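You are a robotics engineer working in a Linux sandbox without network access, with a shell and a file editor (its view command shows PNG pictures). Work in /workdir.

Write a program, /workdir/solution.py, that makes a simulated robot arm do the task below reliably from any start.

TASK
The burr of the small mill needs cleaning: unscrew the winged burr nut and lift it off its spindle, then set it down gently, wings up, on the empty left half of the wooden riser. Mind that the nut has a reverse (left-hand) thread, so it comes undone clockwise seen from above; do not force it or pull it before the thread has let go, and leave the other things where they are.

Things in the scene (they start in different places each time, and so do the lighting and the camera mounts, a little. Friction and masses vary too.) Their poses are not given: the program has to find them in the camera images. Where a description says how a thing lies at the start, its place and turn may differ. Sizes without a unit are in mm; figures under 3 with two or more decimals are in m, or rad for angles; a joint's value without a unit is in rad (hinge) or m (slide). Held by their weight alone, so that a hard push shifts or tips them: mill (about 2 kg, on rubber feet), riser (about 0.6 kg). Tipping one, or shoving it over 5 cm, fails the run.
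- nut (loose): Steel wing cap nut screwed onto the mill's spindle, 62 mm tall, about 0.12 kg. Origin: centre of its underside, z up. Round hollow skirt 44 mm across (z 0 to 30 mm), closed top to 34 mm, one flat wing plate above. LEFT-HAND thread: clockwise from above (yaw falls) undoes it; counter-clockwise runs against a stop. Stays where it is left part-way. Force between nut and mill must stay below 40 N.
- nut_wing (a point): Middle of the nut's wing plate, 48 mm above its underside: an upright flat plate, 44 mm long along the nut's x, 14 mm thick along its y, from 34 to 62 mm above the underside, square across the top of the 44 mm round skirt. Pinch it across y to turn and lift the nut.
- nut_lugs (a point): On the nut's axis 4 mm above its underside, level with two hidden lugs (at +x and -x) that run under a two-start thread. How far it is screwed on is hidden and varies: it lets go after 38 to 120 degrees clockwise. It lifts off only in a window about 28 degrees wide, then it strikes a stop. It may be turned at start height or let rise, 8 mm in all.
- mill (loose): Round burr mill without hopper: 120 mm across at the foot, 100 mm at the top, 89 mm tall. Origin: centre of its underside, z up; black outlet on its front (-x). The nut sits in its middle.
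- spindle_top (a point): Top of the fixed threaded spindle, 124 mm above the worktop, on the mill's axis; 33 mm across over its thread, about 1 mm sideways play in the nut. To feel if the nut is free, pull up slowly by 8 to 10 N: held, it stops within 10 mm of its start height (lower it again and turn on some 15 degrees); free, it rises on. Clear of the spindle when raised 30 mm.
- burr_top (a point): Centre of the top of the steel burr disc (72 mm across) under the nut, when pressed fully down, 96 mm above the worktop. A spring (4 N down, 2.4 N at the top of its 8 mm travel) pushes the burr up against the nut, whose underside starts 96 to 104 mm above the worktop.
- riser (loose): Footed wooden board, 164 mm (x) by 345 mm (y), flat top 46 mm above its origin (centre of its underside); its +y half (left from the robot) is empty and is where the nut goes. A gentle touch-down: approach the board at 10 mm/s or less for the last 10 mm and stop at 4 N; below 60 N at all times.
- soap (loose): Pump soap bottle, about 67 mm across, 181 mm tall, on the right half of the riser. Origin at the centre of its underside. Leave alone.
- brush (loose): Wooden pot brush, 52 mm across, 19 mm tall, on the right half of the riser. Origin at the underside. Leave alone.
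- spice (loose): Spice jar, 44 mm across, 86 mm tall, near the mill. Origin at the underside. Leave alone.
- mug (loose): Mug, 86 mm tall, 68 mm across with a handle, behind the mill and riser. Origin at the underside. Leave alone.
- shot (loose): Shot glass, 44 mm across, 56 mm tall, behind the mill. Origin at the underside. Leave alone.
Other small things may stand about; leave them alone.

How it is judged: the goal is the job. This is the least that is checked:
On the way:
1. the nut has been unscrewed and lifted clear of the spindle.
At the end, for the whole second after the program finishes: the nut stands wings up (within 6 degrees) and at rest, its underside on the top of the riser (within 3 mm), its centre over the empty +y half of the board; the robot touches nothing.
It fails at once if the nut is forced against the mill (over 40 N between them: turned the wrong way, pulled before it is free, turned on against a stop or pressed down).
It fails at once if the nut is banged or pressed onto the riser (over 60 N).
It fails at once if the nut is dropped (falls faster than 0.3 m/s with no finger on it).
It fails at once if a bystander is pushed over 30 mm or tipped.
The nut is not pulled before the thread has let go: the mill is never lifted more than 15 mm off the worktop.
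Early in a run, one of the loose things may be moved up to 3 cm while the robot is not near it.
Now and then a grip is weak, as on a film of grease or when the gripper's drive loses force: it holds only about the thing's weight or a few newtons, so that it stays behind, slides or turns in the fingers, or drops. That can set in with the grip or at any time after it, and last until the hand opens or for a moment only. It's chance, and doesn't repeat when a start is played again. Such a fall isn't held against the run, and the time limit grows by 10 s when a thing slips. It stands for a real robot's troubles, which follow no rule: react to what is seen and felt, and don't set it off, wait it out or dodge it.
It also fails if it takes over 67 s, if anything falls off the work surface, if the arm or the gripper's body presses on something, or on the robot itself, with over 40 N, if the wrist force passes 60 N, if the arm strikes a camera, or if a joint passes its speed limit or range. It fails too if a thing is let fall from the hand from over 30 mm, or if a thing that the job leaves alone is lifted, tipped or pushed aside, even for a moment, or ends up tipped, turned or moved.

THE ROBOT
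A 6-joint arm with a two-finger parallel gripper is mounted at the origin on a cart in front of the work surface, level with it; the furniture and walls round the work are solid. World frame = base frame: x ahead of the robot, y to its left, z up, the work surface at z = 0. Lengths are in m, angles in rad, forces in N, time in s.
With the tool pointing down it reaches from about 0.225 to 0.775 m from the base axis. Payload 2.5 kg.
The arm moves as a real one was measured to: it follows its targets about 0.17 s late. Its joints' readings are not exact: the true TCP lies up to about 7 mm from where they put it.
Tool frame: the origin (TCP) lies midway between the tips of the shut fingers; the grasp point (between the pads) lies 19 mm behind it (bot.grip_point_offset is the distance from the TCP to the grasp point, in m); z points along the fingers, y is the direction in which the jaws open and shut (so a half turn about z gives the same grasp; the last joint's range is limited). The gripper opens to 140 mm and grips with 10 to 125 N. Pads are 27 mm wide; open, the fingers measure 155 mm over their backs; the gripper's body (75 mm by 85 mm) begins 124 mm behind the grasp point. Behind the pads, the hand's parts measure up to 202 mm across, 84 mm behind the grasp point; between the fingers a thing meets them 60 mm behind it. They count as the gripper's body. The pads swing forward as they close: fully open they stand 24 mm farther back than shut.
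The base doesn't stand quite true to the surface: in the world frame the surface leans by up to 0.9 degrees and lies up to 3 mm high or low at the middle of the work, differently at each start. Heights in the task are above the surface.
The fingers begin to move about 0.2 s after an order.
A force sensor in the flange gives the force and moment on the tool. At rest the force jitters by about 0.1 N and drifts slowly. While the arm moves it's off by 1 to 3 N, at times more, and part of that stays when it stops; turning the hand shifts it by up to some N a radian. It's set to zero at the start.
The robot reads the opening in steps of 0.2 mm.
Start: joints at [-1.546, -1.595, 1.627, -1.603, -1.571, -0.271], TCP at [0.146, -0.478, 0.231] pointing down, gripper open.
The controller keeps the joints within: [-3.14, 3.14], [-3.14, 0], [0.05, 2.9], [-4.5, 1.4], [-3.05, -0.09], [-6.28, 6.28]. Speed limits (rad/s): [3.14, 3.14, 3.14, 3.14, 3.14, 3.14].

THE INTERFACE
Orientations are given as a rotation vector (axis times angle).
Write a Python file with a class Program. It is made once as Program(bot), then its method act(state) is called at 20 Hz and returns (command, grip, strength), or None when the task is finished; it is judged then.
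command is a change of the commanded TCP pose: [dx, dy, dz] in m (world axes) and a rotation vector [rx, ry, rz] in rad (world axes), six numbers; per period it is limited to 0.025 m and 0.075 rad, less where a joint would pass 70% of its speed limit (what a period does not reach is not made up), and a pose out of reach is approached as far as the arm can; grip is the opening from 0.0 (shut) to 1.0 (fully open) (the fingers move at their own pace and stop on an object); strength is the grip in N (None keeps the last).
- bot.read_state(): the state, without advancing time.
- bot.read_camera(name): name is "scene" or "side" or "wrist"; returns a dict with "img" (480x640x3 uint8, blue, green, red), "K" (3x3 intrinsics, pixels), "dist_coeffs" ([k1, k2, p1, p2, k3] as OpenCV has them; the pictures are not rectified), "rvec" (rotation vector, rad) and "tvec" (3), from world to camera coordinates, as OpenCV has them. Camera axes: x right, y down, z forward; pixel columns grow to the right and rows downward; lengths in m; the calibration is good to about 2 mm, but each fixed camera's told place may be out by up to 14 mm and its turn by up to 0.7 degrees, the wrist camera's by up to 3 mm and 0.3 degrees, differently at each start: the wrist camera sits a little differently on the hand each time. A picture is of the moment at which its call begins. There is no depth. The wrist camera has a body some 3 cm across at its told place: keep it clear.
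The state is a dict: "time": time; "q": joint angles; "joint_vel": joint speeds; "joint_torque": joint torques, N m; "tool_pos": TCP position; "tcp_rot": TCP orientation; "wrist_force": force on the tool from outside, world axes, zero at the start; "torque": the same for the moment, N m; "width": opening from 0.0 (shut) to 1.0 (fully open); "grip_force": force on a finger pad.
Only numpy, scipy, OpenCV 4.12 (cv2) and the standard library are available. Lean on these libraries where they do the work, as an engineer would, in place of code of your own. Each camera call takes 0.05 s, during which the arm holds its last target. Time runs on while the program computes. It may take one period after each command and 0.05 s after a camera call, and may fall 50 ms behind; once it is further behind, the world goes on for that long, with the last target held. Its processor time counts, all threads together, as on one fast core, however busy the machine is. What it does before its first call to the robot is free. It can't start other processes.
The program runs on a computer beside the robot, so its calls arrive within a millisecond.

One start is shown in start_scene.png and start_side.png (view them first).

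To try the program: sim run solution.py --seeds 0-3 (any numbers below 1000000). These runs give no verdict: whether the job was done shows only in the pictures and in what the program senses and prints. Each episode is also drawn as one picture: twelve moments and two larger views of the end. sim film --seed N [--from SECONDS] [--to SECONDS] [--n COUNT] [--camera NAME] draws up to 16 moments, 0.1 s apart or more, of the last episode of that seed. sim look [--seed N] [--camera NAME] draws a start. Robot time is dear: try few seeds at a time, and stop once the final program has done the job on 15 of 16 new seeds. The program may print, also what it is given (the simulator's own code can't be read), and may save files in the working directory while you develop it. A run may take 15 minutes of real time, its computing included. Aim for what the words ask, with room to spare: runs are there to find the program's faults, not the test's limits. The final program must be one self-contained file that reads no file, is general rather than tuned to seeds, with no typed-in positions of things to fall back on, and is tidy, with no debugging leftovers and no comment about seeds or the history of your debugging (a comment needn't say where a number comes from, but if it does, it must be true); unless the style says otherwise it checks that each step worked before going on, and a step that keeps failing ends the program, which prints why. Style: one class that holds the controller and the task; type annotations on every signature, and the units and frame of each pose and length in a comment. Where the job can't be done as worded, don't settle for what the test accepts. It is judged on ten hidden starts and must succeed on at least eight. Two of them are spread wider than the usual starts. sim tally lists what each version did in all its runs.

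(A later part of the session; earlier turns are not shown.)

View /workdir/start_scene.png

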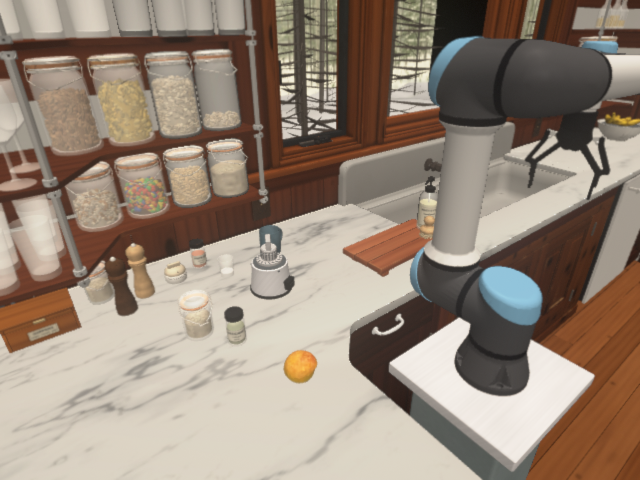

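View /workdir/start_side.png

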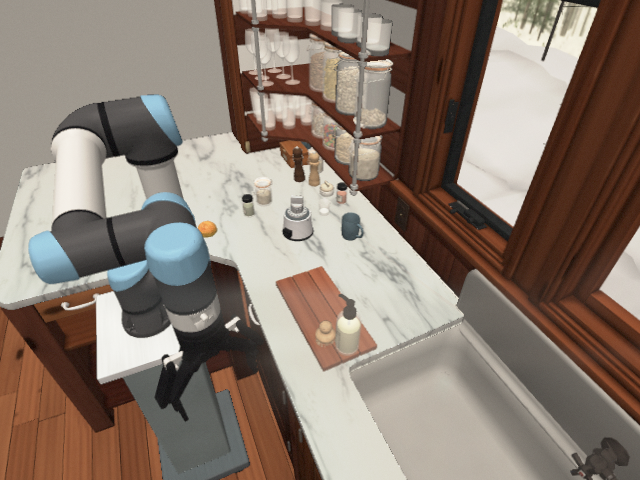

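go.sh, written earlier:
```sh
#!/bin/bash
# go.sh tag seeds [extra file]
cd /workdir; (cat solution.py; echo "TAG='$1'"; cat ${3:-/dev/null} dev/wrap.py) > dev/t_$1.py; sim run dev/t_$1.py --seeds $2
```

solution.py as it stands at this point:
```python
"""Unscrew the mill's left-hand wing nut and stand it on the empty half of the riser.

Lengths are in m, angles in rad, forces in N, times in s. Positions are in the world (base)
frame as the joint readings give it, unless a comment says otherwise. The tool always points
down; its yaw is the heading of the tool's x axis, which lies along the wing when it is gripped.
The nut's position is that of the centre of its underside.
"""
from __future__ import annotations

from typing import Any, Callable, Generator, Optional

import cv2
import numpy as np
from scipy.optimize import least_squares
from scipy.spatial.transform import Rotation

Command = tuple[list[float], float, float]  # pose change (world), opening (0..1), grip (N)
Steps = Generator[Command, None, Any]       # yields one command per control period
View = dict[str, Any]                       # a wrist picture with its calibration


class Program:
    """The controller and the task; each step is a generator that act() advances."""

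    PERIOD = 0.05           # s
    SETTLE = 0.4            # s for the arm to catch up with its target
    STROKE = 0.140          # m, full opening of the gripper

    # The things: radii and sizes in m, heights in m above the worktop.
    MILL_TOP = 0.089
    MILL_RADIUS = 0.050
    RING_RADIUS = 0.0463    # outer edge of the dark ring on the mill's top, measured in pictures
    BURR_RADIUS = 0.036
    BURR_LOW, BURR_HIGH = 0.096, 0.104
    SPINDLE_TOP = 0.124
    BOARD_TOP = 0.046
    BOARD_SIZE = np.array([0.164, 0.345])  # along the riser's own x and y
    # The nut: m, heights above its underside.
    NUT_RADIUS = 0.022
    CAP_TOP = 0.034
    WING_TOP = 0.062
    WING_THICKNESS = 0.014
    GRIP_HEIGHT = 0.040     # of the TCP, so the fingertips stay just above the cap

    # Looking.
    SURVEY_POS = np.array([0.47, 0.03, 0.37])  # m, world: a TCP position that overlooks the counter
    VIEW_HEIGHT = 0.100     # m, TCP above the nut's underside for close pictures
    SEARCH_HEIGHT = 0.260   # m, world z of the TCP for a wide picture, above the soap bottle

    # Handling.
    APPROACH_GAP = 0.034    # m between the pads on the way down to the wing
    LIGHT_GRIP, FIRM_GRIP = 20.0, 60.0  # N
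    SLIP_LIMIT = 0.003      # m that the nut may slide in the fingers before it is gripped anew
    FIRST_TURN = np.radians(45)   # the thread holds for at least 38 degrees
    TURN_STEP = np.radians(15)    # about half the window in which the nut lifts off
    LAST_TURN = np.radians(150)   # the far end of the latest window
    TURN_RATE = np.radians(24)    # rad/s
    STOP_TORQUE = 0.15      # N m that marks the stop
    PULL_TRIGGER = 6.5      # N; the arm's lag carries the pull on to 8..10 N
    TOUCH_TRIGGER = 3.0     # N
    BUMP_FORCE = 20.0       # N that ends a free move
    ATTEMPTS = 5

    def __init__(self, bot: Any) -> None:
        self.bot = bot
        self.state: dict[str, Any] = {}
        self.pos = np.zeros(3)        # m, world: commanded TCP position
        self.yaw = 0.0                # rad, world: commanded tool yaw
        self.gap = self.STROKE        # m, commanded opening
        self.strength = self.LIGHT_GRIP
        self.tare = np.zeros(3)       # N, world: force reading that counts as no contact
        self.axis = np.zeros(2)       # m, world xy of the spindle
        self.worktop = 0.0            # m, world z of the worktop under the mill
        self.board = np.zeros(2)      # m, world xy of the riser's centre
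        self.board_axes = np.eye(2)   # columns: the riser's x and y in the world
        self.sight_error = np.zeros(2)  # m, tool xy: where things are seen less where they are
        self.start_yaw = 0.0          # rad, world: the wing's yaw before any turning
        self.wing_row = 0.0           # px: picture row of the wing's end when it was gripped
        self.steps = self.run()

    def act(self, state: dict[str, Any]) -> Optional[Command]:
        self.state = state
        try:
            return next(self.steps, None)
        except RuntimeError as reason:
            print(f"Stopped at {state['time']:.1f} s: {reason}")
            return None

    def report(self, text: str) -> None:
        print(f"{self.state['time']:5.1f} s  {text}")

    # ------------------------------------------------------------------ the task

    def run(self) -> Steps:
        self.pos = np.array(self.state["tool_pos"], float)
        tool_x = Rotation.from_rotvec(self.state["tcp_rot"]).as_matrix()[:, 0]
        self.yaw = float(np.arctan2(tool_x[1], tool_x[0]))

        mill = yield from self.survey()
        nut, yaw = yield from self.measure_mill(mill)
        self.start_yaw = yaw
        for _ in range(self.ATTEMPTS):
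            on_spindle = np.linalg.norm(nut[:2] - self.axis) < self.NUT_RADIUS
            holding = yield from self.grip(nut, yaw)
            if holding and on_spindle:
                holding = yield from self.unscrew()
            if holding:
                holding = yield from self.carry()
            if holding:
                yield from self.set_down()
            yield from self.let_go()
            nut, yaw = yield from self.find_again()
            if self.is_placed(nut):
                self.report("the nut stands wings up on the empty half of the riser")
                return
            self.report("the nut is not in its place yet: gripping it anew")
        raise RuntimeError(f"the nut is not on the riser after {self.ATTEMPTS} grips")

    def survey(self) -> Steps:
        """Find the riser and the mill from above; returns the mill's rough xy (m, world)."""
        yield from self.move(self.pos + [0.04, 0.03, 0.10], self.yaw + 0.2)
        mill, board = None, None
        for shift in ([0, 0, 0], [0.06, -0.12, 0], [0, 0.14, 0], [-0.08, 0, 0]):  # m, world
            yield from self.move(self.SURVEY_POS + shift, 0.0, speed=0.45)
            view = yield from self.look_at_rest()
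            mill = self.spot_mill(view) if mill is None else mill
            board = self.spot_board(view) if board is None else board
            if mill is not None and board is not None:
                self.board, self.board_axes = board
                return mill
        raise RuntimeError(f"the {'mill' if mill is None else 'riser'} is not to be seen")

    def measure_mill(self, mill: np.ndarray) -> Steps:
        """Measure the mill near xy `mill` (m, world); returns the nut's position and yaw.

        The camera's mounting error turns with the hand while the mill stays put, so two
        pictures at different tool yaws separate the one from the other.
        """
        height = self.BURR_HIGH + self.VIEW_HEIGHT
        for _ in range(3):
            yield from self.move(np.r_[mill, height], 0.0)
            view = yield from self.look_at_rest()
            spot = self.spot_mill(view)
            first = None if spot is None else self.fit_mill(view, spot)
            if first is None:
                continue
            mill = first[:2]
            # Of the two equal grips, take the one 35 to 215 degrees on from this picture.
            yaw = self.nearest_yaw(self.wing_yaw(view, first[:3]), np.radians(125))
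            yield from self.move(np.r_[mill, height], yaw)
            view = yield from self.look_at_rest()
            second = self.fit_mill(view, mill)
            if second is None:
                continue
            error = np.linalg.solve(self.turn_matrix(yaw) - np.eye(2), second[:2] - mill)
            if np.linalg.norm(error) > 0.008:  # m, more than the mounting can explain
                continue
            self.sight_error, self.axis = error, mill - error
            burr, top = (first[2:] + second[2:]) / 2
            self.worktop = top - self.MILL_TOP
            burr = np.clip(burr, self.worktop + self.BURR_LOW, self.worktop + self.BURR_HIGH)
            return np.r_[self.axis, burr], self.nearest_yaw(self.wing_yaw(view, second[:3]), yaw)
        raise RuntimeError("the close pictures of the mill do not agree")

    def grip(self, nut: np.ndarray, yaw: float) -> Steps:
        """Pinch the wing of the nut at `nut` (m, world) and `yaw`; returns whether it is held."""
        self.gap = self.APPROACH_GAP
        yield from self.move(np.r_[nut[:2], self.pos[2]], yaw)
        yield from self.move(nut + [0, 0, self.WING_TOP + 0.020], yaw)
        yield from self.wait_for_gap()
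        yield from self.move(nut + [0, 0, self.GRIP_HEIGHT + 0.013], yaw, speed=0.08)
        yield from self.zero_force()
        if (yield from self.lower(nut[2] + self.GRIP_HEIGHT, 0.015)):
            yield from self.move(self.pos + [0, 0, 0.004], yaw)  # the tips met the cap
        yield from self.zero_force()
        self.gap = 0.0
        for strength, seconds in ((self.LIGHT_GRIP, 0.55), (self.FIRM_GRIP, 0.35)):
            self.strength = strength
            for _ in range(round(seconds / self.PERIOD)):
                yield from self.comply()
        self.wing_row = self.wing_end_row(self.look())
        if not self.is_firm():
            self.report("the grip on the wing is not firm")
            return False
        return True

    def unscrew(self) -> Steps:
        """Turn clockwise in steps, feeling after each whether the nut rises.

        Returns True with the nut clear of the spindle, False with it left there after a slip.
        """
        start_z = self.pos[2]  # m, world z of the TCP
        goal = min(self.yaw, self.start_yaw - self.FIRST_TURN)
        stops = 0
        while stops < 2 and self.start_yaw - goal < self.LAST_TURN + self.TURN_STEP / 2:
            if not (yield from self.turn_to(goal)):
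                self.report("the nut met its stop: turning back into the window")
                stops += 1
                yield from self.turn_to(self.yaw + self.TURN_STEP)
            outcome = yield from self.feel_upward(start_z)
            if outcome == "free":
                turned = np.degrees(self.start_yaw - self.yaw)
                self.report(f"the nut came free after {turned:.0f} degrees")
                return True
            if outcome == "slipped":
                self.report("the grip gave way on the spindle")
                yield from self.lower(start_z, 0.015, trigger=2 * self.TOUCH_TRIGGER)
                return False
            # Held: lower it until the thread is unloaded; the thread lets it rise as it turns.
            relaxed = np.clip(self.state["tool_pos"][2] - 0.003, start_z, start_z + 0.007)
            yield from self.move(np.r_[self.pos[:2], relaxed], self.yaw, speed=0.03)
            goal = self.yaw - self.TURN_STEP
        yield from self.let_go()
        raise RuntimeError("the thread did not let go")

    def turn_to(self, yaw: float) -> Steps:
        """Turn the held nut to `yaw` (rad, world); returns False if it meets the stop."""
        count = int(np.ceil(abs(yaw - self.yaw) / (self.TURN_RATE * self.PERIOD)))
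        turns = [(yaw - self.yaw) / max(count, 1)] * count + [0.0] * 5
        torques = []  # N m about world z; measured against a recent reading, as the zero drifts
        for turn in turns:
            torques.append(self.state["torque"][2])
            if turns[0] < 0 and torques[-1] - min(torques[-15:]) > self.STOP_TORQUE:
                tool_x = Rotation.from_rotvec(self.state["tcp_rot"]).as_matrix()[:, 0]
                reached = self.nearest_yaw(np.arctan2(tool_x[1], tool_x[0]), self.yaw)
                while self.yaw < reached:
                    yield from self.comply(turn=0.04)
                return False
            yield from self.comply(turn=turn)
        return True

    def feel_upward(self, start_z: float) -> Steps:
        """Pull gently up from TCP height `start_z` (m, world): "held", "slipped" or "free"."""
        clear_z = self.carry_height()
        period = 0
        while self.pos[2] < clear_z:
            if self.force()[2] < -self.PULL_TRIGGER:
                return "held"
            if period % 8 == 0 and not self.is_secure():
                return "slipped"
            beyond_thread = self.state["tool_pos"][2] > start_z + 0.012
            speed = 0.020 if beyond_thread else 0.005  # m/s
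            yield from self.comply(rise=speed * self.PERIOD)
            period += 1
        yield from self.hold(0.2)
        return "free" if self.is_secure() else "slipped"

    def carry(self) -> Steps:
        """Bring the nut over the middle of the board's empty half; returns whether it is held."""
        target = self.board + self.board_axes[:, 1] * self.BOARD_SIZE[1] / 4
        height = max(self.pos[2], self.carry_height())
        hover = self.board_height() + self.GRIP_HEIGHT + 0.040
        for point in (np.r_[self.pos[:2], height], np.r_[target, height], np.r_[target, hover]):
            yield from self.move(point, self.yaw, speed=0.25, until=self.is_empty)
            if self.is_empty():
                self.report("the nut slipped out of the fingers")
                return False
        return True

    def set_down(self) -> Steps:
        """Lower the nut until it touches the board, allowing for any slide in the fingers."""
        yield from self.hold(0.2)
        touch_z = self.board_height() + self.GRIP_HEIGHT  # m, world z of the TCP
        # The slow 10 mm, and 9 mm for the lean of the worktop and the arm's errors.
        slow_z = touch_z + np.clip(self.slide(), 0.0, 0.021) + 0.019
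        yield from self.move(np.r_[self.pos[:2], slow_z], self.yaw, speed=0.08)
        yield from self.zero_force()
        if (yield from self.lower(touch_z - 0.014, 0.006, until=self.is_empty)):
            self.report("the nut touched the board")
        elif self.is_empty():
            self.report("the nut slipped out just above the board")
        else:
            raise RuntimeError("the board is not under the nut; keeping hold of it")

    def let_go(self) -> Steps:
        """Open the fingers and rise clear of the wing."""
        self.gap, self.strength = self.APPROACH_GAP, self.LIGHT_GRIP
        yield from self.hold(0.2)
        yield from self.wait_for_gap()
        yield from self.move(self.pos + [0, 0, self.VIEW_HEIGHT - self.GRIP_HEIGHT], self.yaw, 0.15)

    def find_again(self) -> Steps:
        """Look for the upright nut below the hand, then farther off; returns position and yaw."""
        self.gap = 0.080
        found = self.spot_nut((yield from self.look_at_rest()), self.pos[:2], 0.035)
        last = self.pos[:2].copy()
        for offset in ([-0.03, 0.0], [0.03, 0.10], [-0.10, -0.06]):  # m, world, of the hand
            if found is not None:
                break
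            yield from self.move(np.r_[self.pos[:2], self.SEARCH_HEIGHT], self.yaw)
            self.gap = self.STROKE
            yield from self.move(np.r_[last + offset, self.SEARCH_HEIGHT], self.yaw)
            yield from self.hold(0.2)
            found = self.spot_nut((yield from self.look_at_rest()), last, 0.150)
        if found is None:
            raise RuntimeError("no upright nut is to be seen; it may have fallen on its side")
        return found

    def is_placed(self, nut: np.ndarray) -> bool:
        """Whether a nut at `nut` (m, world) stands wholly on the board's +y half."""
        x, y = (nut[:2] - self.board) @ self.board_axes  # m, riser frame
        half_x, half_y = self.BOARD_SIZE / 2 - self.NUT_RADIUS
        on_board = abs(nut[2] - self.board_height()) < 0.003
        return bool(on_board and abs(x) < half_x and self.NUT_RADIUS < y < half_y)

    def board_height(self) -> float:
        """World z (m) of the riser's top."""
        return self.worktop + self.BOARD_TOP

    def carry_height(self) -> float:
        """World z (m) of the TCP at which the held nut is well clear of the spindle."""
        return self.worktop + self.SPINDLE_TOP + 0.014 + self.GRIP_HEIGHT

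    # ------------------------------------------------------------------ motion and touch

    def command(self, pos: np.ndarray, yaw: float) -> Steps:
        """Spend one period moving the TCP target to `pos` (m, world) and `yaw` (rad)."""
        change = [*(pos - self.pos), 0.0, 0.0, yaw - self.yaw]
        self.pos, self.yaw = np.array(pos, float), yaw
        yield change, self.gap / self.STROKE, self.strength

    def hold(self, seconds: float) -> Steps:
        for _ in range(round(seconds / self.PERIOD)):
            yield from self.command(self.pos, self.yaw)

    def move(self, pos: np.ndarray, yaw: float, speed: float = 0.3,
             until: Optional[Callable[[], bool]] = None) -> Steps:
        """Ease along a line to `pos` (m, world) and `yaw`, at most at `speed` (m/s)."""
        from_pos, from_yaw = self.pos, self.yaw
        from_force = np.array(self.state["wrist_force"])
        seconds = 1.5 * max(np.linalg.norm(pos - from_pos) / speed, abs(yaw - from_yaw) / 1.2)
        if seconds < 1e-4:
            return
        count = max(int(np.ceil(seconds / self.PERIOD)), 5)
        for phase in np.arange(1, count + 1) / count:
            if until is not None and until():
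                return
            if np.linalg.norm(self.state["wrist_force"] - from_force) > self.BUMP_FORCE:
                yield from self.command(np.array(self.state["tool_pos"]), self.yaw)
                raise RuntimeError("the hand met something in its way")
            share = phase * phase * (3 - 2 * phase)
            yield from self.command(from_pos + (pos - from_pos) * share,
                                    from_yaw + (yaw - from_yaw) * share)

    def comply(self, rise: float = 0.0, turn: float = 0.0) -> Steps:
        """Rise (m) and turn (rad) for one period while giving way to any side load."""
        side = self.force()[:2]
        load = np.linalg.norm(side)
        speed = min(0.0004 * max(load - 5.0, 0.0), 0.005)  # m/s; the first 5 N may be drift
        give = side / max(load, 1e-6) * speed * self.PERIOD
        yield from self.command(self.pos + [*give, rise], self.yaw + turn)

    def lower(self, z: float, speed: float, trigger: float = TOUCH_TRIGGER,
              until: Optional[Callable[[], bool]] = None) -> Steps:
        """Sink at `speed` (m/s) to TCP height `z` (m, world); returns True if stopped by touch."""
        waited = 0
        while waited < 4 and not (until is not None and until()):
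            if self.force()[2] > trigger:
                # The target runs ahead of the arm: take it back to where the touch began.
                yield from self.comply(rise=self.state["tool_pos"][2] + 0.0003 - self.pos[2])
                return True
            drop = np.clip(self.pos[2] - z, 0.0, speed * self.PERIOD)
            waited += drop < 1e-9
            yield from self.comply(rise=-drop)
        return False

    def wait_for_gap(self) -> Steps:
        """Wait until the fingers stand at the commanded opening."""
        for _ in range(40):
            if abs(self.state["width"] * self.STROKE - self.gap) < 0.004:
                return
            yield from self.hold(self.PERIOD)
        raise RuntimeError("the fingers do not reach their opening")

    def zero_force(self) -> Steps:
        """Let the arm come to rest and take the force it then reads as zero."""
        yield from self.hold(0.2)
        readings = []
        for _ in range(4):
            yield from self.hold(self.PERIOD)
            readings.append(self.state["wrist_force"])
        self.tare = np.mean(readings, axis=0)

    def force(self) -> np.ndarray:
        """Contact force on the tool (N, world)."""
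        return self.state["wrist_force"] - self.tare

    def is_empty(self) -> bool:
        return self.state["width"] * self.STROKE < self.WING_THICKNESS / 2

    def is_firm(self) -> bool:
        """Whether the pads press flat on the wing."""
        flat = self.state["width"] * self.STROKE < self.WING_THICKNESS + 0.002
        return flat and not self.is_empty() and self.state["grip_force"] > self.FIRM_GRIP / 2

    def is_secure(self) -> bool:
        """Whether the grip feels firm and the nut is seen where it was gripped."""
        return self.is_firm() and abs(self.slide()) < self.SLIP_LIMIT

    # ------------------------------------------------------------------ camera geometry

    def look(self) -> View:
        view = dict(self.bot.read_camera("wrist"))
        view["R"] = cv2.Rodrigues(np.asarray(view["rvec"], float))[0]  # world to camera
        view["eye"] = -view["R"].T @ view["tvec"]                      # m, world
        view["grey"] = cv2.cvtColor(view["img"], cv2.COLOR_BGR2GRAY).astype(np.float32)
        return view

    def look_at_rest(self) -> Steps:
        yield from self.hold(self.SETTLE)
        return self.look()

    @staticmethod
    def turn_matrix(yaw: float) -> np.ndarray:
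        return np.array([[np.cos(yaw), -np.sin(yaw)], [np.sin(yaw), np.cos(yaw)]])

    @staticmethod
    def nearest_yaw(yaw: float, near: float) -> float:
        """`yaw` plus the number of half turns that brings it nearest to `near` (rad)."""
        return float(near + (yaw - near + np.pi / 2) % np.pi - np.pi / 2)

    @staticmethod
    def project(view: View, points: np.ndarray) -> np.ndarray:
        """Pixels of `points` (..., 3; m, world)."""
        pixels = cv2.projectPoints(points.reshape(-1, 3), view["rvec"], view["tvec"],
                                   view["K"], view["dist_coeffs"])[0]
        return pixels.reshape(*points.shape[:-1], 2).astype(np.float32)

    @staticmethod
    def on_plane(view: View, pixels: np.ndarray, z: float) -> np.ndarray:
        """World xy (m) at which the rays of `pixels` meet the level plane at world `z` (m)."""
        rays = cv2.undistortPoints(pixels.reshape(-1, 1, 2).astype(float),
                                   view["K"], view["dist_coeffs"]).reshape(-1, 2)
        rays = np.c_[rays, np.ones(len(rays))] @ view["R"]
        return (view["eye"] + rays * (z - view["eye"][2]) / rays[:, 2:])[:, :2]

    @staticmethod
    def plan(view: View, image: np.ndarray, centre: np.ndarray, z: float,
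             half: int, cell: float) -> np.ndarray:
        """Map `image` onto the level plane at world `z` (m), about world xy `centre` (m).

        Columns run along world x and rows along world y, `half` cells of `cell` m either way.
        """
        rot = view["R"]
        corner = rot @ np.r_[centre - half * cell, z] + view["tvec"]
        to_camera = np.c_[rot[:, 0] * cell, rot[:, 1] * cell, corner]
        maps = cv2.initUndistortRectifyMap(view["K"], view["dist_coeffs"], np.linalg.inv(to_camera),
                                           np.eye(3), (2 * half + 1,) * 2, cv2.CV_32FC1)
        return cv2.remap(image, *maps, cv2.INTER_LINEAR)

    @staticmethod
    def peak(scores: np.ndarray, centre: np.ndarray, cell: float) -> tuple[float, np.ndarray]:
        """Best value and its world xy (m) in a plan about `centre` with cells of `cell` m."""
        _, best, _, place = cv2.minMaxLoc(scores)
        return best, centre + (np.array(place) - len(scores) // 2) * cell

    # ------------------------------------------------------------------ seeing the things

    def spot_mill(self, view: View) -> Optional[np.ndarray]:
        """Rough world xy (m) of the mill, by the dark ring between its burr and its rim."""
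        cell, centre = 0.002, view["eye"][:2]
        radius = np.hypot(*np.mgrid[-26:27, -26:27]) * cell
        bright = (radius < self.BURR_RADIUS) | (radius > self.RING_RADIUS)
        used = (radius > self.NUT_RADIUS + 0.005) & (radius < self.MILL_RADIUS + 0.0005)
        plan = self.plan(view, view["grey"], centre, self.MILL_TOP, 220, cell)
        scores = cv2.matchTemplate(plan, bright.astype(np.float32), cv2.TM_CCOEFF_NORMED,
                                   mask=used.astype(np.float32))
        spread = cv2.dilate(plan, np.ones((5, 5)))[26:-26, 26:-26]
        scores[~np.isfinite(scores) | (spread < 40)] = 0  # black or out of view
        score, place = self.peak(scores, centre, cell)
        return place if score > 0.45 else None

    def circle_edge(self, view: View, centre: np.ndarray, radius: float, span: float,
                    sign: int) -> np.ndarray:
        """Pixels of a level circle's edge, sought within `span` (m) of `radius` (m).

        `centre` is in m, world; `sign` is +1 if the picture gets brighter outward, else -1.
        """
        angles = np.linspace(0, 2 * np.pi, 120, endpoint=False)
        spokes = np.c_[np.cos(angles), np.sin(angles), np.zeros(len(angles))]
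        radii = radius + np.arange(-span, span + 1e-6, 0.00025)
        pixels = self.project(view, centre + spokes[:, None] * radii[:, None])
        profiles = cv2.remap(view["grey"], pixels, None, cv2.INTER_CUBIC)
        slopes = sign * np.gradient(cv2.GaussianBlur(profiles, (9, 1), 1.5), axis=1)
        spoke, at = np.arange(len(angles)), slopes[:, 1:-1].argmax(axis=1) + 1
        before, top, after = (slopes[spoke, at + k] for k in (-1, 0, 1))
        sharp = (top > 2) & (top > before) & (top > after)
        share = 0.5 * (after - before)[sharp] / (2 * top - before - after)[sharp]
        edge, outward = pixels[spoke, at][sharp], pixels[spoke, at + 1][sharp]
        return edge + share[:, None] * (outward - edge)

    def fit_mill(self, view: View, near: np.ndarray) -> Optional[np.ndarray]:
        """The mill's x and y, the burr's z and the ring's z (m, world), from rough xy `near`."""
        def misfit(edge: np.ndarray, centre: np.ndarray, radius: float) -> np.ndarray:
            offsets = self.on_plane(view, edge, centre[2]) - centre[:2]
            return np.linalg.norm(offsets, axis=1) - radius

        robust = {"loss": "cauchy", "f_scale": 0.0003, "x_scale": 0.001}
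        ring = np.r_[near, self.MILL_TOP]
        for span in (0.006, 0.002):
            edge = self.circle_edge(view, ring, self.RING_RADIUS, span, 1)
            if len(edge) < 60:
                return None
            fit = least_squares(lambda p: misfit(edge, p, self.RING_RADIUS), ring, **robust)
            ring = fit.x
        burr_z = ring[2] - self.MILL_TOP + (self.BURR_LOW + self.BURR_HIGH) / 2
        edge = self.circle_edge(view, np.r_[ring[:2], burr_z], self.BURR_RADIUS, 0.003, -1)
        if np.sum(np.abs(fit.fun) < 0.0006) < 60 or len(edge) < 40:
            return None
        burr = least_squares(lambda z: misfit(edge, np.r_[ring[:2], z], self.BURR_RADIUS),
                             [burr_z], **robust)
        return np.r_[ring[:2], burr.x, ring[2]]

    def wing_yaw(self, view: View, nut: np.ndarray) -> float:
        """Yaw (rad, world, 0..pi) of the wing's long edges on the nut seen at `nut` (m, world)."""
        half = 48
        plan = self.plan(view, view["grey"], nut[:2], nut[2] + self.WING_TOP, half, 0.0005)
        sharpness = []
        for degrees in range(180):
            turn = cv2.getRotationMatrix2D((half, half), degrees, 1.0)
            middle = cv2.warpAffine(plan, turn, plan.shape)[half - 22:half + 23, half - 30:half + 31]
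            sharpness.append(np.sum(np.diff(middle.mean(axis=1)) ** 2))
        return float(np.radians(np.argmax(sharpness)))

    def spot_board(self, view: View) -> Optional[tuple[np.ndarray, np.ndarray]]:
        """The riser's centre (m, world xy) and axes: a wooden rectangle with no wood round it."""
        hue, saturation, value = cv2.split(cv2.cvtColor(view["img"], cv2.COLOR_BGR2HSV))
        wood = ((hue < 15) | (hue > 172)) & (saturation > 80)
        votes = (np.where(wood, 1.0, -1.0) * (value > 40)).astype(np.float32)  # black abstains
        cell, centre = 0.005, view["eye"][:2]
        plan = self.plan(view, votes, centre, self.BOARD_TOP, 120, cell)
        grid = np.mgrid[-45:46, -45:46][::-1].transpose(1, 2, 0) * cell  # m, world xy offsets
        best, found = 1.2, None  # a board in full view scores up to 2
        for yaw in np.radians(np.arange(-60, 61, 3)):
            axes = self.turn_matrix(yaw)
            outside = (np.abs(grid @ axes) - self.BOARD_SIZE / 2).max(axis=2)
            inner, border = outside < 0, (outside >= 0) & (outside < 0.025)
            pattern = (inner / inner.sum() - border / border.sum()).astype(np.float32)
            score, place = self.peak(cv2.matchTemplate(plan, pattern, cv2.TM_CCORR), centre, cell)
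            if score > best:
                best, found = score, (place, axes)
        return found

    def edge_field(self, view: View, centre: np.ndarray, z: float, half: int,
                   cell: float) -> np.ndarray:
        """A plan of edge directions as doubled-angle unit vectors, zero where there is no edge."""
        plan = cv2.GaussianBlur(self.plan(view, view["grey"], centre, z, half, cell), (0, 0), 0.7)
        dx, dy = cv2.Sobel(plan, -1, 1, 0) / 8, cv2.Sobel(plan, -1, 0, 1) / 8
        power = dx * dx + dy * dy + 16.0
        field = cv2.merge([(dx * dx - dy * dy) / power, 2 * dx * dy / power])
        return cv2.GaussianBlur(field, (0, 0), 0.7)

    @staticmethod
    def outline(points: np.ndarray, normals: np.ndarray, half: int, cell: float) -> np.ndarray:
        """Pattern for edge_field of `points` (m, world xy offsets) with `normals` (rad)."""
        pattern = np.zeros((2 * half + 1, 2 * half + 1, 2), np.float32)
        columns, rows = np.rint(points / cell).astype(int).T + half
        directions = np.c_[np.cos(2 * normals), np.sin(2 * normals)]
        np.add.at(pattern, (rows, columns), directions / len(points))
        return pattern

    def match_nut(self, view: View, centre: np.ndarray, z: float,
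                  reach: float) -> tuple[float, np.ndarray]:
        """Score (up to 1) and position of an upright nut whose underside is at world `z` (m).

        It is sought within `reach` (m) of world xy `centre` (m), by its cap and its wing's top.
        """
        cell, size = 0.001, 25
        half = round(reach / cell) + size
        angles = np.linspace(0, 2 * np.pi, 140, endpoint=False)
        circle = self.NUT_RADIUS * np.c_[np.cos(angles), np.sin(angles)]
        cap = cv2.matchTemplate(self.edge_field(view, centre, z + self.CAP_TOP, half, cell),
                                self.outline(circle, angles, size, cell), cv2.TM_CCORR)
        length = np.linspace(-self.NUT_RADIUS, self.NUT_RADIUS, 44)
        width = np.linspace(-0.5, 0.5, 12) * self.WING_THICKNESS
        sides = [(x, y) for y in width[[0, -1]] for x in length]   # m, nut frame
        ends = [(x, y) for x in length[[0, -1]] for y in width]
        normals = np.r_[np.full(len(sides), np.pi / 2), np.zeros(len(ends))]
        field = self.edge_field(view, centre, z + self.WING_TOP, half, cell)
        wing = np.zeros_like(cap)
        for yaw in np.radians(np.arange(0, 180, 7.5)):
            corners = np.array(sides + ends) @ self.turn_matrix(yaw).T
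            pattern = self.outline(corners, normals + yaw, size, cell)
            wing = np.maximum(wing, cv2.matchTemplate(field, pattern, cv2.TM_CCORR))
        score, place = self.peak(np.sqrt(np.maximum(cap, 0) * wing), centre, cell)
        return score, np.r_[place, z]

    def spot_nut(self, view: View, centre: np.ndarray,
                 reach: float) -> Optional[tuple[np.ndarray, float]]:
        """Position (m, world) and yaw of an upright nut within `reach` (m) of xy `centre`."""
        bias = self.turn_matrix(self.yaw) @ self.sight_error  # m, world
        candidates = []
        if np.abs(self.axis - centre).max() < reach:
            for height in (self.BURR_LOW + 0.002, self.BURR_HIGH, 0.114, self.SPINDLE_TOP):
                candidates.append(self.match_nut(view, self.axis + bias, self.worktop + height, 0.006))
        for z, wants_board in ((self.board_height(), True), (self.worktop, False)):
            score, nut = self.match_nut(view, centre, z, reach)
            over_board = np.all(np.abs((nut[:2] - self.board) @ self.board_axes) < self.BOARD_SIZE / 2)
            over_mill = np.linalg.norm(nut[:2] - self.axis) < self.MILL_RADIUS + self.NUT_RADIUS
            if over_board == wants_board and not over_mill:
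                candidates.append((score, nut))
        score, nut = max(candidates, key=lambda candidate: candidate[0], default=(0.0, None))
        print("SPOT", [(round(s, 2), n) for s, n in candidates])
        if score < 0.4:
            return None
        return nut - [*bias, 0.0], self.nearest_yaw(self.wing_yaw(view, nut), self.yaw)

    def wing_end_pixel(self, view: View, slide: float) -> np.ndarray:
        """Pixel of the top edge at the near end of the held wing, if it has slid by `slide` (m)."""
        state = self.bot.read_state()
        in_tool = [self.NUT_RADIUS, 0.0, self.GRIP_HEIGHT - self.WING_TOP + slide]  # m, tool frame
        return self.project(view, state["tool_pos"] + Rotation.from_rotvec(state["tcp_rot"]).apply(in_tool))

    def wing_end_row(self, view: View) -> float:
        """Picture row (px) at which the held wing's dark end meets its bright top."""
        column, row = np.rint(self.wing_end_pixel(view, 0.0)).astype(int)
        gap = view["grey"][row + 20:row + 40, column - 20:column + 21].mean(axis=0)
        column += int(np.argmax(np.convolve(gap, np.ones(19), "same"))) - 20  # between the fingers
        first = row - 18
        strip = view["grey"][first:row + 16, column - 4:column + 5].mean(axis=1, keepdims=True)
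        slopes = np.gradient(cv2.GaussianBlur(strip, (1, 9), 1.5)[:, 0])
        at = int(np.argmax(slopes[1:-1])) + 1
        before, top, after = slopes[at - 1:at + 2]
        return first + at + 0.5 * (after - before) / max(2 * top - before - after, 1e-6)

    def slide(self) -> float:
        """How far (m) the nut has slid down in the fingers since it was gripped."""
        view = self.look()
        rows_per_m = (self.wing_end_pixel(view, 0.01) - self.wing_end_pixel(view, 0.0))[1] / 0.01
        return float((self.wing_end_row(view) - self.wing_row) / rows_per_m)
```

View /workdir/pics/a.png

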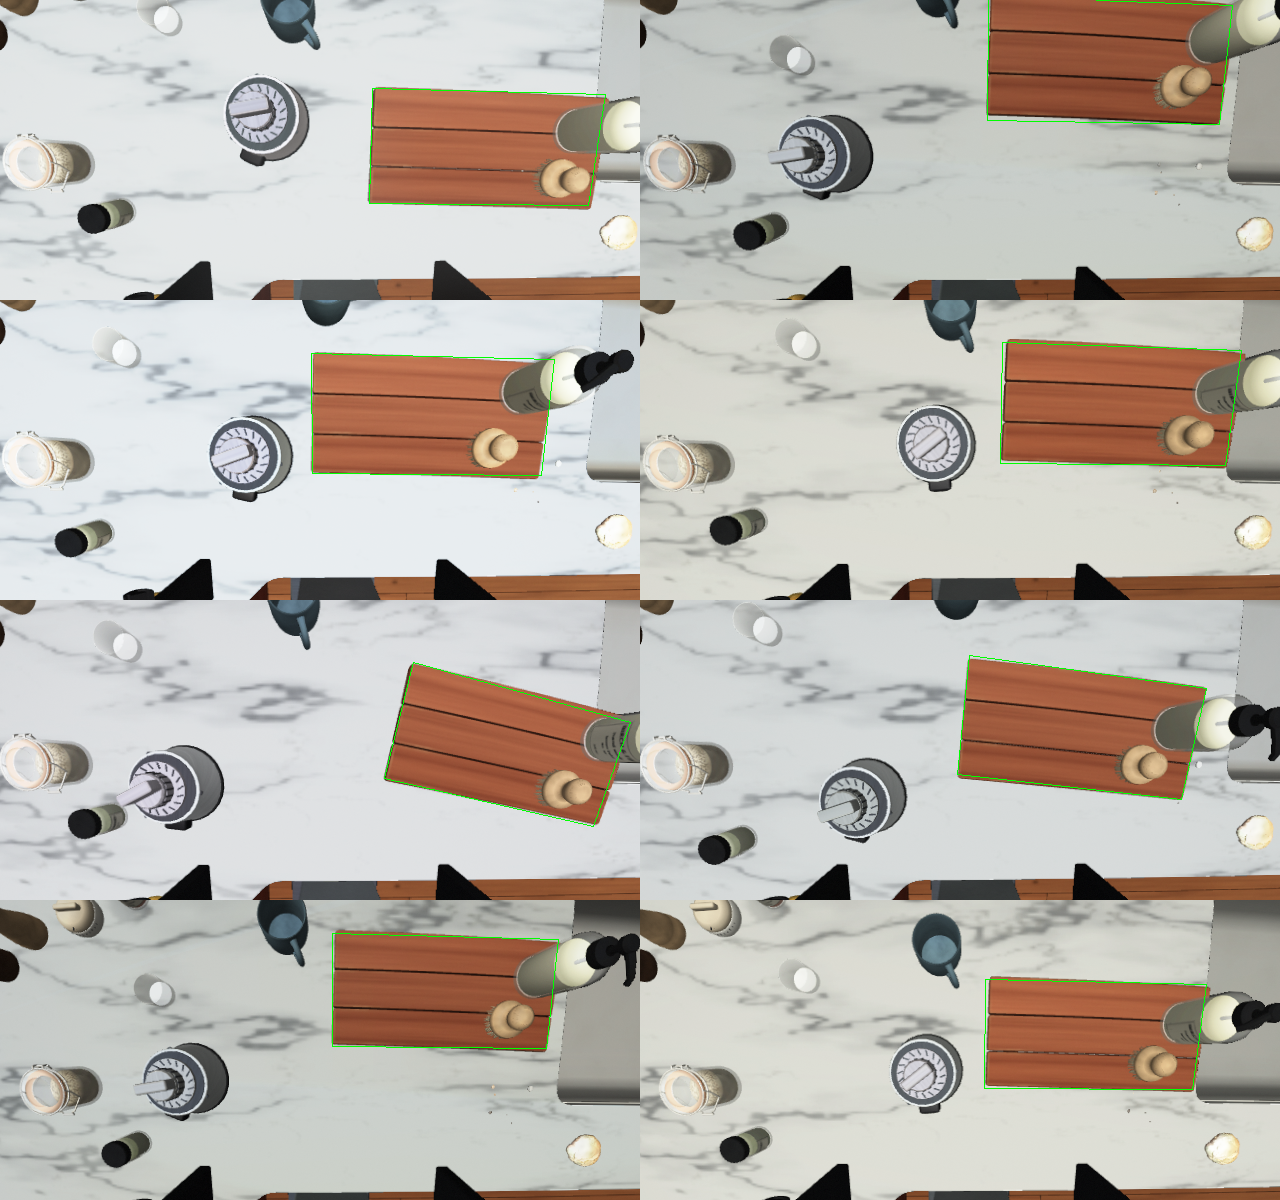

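```bash
cd /workdir; cat > dev/drop.py <<'E'

_B0=Program
class Program(_B0):
    """test only: loosen the fingers once during the first carry"""
    _n=0;_carry=False
    def carry(s):
        s._carry=True
        return (yield from super().carry())
    def act(s,st):
        r=super().act(st)
        if r is not None and s._carry and s._n<8:
            if s._n==0 and not hasattr(s,'_frac'): s._frac=np.random.default_rng(int(abs(s.axis[0])*1e6)).uniform(*FR)
            tgt=s.board+s.board_axes[:,1]*.086
            if s._n or np.linalg.norm(s.pos[:2]-s.axis)>s._frac*np.linalg.norm(tgt-s.axis):
                if s._n==0: print('DROP at',round(s._frac,2),s.pos,st['time'])
                s._n+=1; r=(r[0],.017/.14,r[2])
        return r
E
dev/go.sh n1 4-5; (echo "FR=(0.03,0.7)"; cat dev/drop.py) > dev/x.py; dev/go.sh d1 6-9 dev/x.py
```

```text
seed 4: stopped at 0.00 s: the program stopped with an error, or used up its computing time (0.0 s)
  peaks (forces smoothed over 0.04 s; joint_speed as a share of its limit): {'wrist_N': 0.0, 'joint_speed': 0.0}
  printed:
    Traceback (most recent call last):
      File "/workdir/dev/t_n1.py", line 650, in act
        s._d['log'].append(dict(st,cpos=s.pos.copy(),cyaw=s.yaw,op=s.opening))
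                                                                   ^^^^^^^^^
    AttributeError: 'Program' object has no attribute 'opening'
seed 5: stopped at 0.00 s: the program stopped with an error, or used up its computing time (0.0 s)
  peaks (forces smoothed over 0.04 s; joint_speed as a share of its limit): {'wrist_N': 0.0, 'joint_speed': 0.0}
  printed:
    Traceback (most recent call last):
      File "/workdir/dev/t_n1.py", line 650, in act
        s._d['log'].append(dict(st,cpos=s.pos.copy(),cyaw=s.yaw,op=s.opening))
                                                                   ^^^^^^^^^
    AttributeError: 'Program' object has no attribute 'opening'
2 run
seed 6: stopped at 0.00 s: the program stopped with an error, or used up its computing time (0.0 s)
  peaks (forces smoothed over 0.04 s; joint_speed as a share of its limit): {'wrist_N': 0.0, 'joint_speed': 0.0}
  printed:
    Traceback (most recent call last):
      File "/workdir/dev/t_d1.py", line 668, in act
        s._d['log'].append(dict(st,cpos=s.pos.copy(),cyaw=s.yaw,op=s.opening))
                                                                   ^^^^^^^^^
    AttributeError: 'Program' object has no attribute 'opening'
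seed 7: stopped at 0.00 s: the program stopped with an error, or used up its computing time (0.0 s)
  peaks (forces smoothed over 0.04 s; joint_speed as a share of its limit): {'wrist_N': 0.0, 'joint_speed': 0.0}
  printed:
    Traceback (most recent call last):
      File "/workdir/dev/t_d1.py", line 668, in act
        s._d['log'].append(dict(st,cpos=s.pos.copy(),cyaw=s.yaw,op=s.opening))
                                                                   ^^^^^^^^^
    AttributeError: 'Program' object has no attribute 'opening'
seed 8: stopped at 0.00 s: the program stopped with an error, or used up its computing time (0.0 s)
  peaks (forces smoothed over 0.04 s; joint_speed as a share of its limit): {'wrist_N': 0.0, 'joint_speed': 0.0}
  printed:
    Traceback (most recent call last):
      File "/workdir/dev/t_d1.py", line 668, in act
        s._d['log'].append(dict(st,cpos=s.pos.copy(),cyaw=s.yaw,op=s.opening))
                                                                   ^^^^^^^^^
    AttributeError: 'Program' object has no attribute 'opening'
seed 9: stopped at 0.00 s: the program stopped with an error, or used up its computing time (0.0 s)
  peaks (forces smoothed over 0.04 s; joint_speed as a share of its limit): {'wrist_N': 0.0, 'joint_speed': 0.0}
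  printed:
    Traceback (most recent call last):
      File "/workdir/dev/t_d1.py", line 668, in act
        s._d['log'].append(dict(st,cpos=s.pos.copy(),cyaw=s.yaw,op=s.opening))
                                                                   ^^^^^^^^^
    AttributeError: 'Program' object has no attribute 'opening'
4 run
```

```bash
cd /workdir; sed -i 's/s.opening/s.gap/' dev/wrap.py; sed -i 's/if score < 0.4:/if score < 0.58:/' solution.py; dev/go.sh n1 4-5; dev/go.sh d1 6-9 dev/x.py
```

```text
seed 4: ran (36.56 s, 1.41 s of it while the program computed)
  peaks (forces smoothed over 0.04 s; joint_speed as a share of its limit): {'wrist_N': 9.64, 'joint_speed': 0.37}
  printed:
     22.1 s  the nut came free after 75 degrees
     28.0 s  the nut touched the board
    SPOT [(0.56, array([ 0.5219, -0.1103,  0.0467]))]
    SPOT [(0.55, array([ 0.5209, -0.1113,  0.0467]))]
    SPOT [(0.58, array([ 0.5219, -0.1113,  0.0467]))]
    SPOT [(0.56, array([ 0.5219, -0.1093,  0.0467]))]
    Stopped at 34.7 s: no upright nut is to be seen; it may have fallen on its side
    log n1 1427 t 34.7
seed 5: ran (43.31 s, 1.51 s of it while the program computed)
  peaks (forces smoothed over 0.04 s; joint_speed as a share of its limit): {'wrist_N': 9.45, 'joint_speed': 0.37}
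  printed:
     28.6 s  the nut came free after 120 degrees
     34.6 s  the nut touched the board
    SPOT [(0.53, array([ 0.5679, -0.0273,  0.0451]))]
    SPOT [(0.53, array([ 0.5669, -0.0273,  0.0451]))]
    SPOT [(0.54, array([ 0.5679, -0.0273,  0.0451]))]
    SPOT [(0.57, array([ 0.5669, -0.0283,  0.0451]))]
    Stopped at 41.4 s: no upright nut is to be seen; it may have fallen on its side
    log n1 1429 t 41.4167
seed 4 drawn, picture: /workdir/pics/film_18_4.png
seed 5 drawn, picture: /workdir/pics/film_18_5.png
2 run
seed 6: ran (28.45 s, 1.55 s of it while the program computed)
  peaks (forces smoothed over 0.04 s; joint_speed as a share of its limit): {'wrist_N': 3.1, 'joint_speed': 0.38}
  printed:
     18.6 s  the nut came free after 45 degrees
    DROP at 0.22 [0.4858 0.1708 0.1852] 19.35
     20.1 s  the nut slipped out of the fingers
    SPOT [(0.09, array([0.5433, 0.0513, 0.0064]))]
    SPOT [(0.35, array([0.5543, 0.0993, 0.0064]))]
    SPOT [(0.38, array([0.5523, 0.0943, 0.0064]))]
    SPOT []
    Stopped at 26.5 s: no upright nut is to be seen; it may have fallen on its side
    log d1 1465 t 26.5333
seed 7: ran (36.34 s, 1.49 s of it while the program computed)
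  peaks (forces smoothed over 0.04 s; joint_speed as a share of its limit): {'wrist_N': 9.32, 'joint_speed': 0.38}
  printed:
     26.5 s  the nut came free after 105 degrees
    DROP at 0.46 [0.5018 0.0794 0.181 ] 27.3
     28.0 s  the nut slipped out of the fingers
    SPOT [(0.14, array([ 0.5653, -0.0059,  0.049 ]))]
    SPOT [(0.29, array([0.5923, 0.1101, 0.003 ]))]
    SPOT [(0.33, array([0.5103, 0.0351, 0.049 ]))]
    SPOT []
    Stopped at 34.5 s: no upright nut is to be seen; it may have fallen on its side
    log d1 1468 t 34.5083
seed 8: ran (31.87 s, 1.77 s of it while the program computed)
  peaks (forces smoothed over 0.04 s; joint_speed as a share of its limit): {'wrist_N': 6.67, 'joint_speed': 0.37}
  printed:
     21.4 s  the nut came free after 60 degrees
    DROP at 0.4 [0.5902 0.1523 0.1791] 22.55
     23.2 s  the nut slipped out of the fingers
    SPOT [(0.22, array([ 0.5646, -0.0049,  0.0464]))]
    SPOT [(0.35, array([0.4856, 0.0631, 0.0004]))]
    SPOT [(0.3, array([0.5986, 0.1281, 0.0004]))]
    SPOT [(0.39, array([0.4876, 0.0571, 0.0004]))]
    Stopped at 29.9 s: no upright nut is to be seen; it may have fallen on its side
    log d1 1469 t 29.9
seed 9: ran (32.58 s, 1.73 s of it while the program computed)
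  peaks (forces smoothed over 0.04 s; joint_speed as a share of its limit): {'wrist_N': 7.88, 'joint_speed': 0.37}
  printed:
     23.1 s  the nut came free after 75 degrees
    DROP at 0.06 [0.6103 0.1041 0.1782] 23.3
     24.0 s  the nut slipped out of the fingers
    SPOT [(0.31, array([ 0.538 , -0.0058, -0.0001]))]
    SPOT [(0.25, array([0.6277, 0.1229, 0.0979])), (0.3, array([0.6267, 0.1229, 0.1039])), (0.31, array([0.6277, 0.1129, 0.1139])), (0.32, array([0.6247, 0.1119, 0.1239])), (0.32, array([ 0.538 , -0.0058, -0.0001]))]
    SPOT [(0.13, array([0.6277, 0.1109, 0.0979])), (0.17, array([0.6277, 0.1109, 0.1039])), (0.17, array([0.6257, 0.1119, 0.1139])), (0.16, array([0.6237, 0.1129, 0.1239]))]
    SPOT [(0.0, array([0.6167, 0.1109, 0.0979])), (0.0, array([0.6157, 0.1109, 0.1039])), (0.0, array([0.6157, 0.1109, 0.1139])), (0.0, array([0.6157, 0.1109, 0.1239]))]
    Stopped at 30.6 s: no upright nut is to be seen; it may have fallen on its side
    log d1 1475 t 30.6167
seed 6 drawn, picture: /workdir/pics/film_22_6.png
seed 7 drawn, picture: /workdir/pics/film_22_7.png
seed 8 drawn, picture: /workdir/pics/film_22_8.png
seed 9 drawn, picture: /workdir/pics/film_22_9.png
4 run
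```

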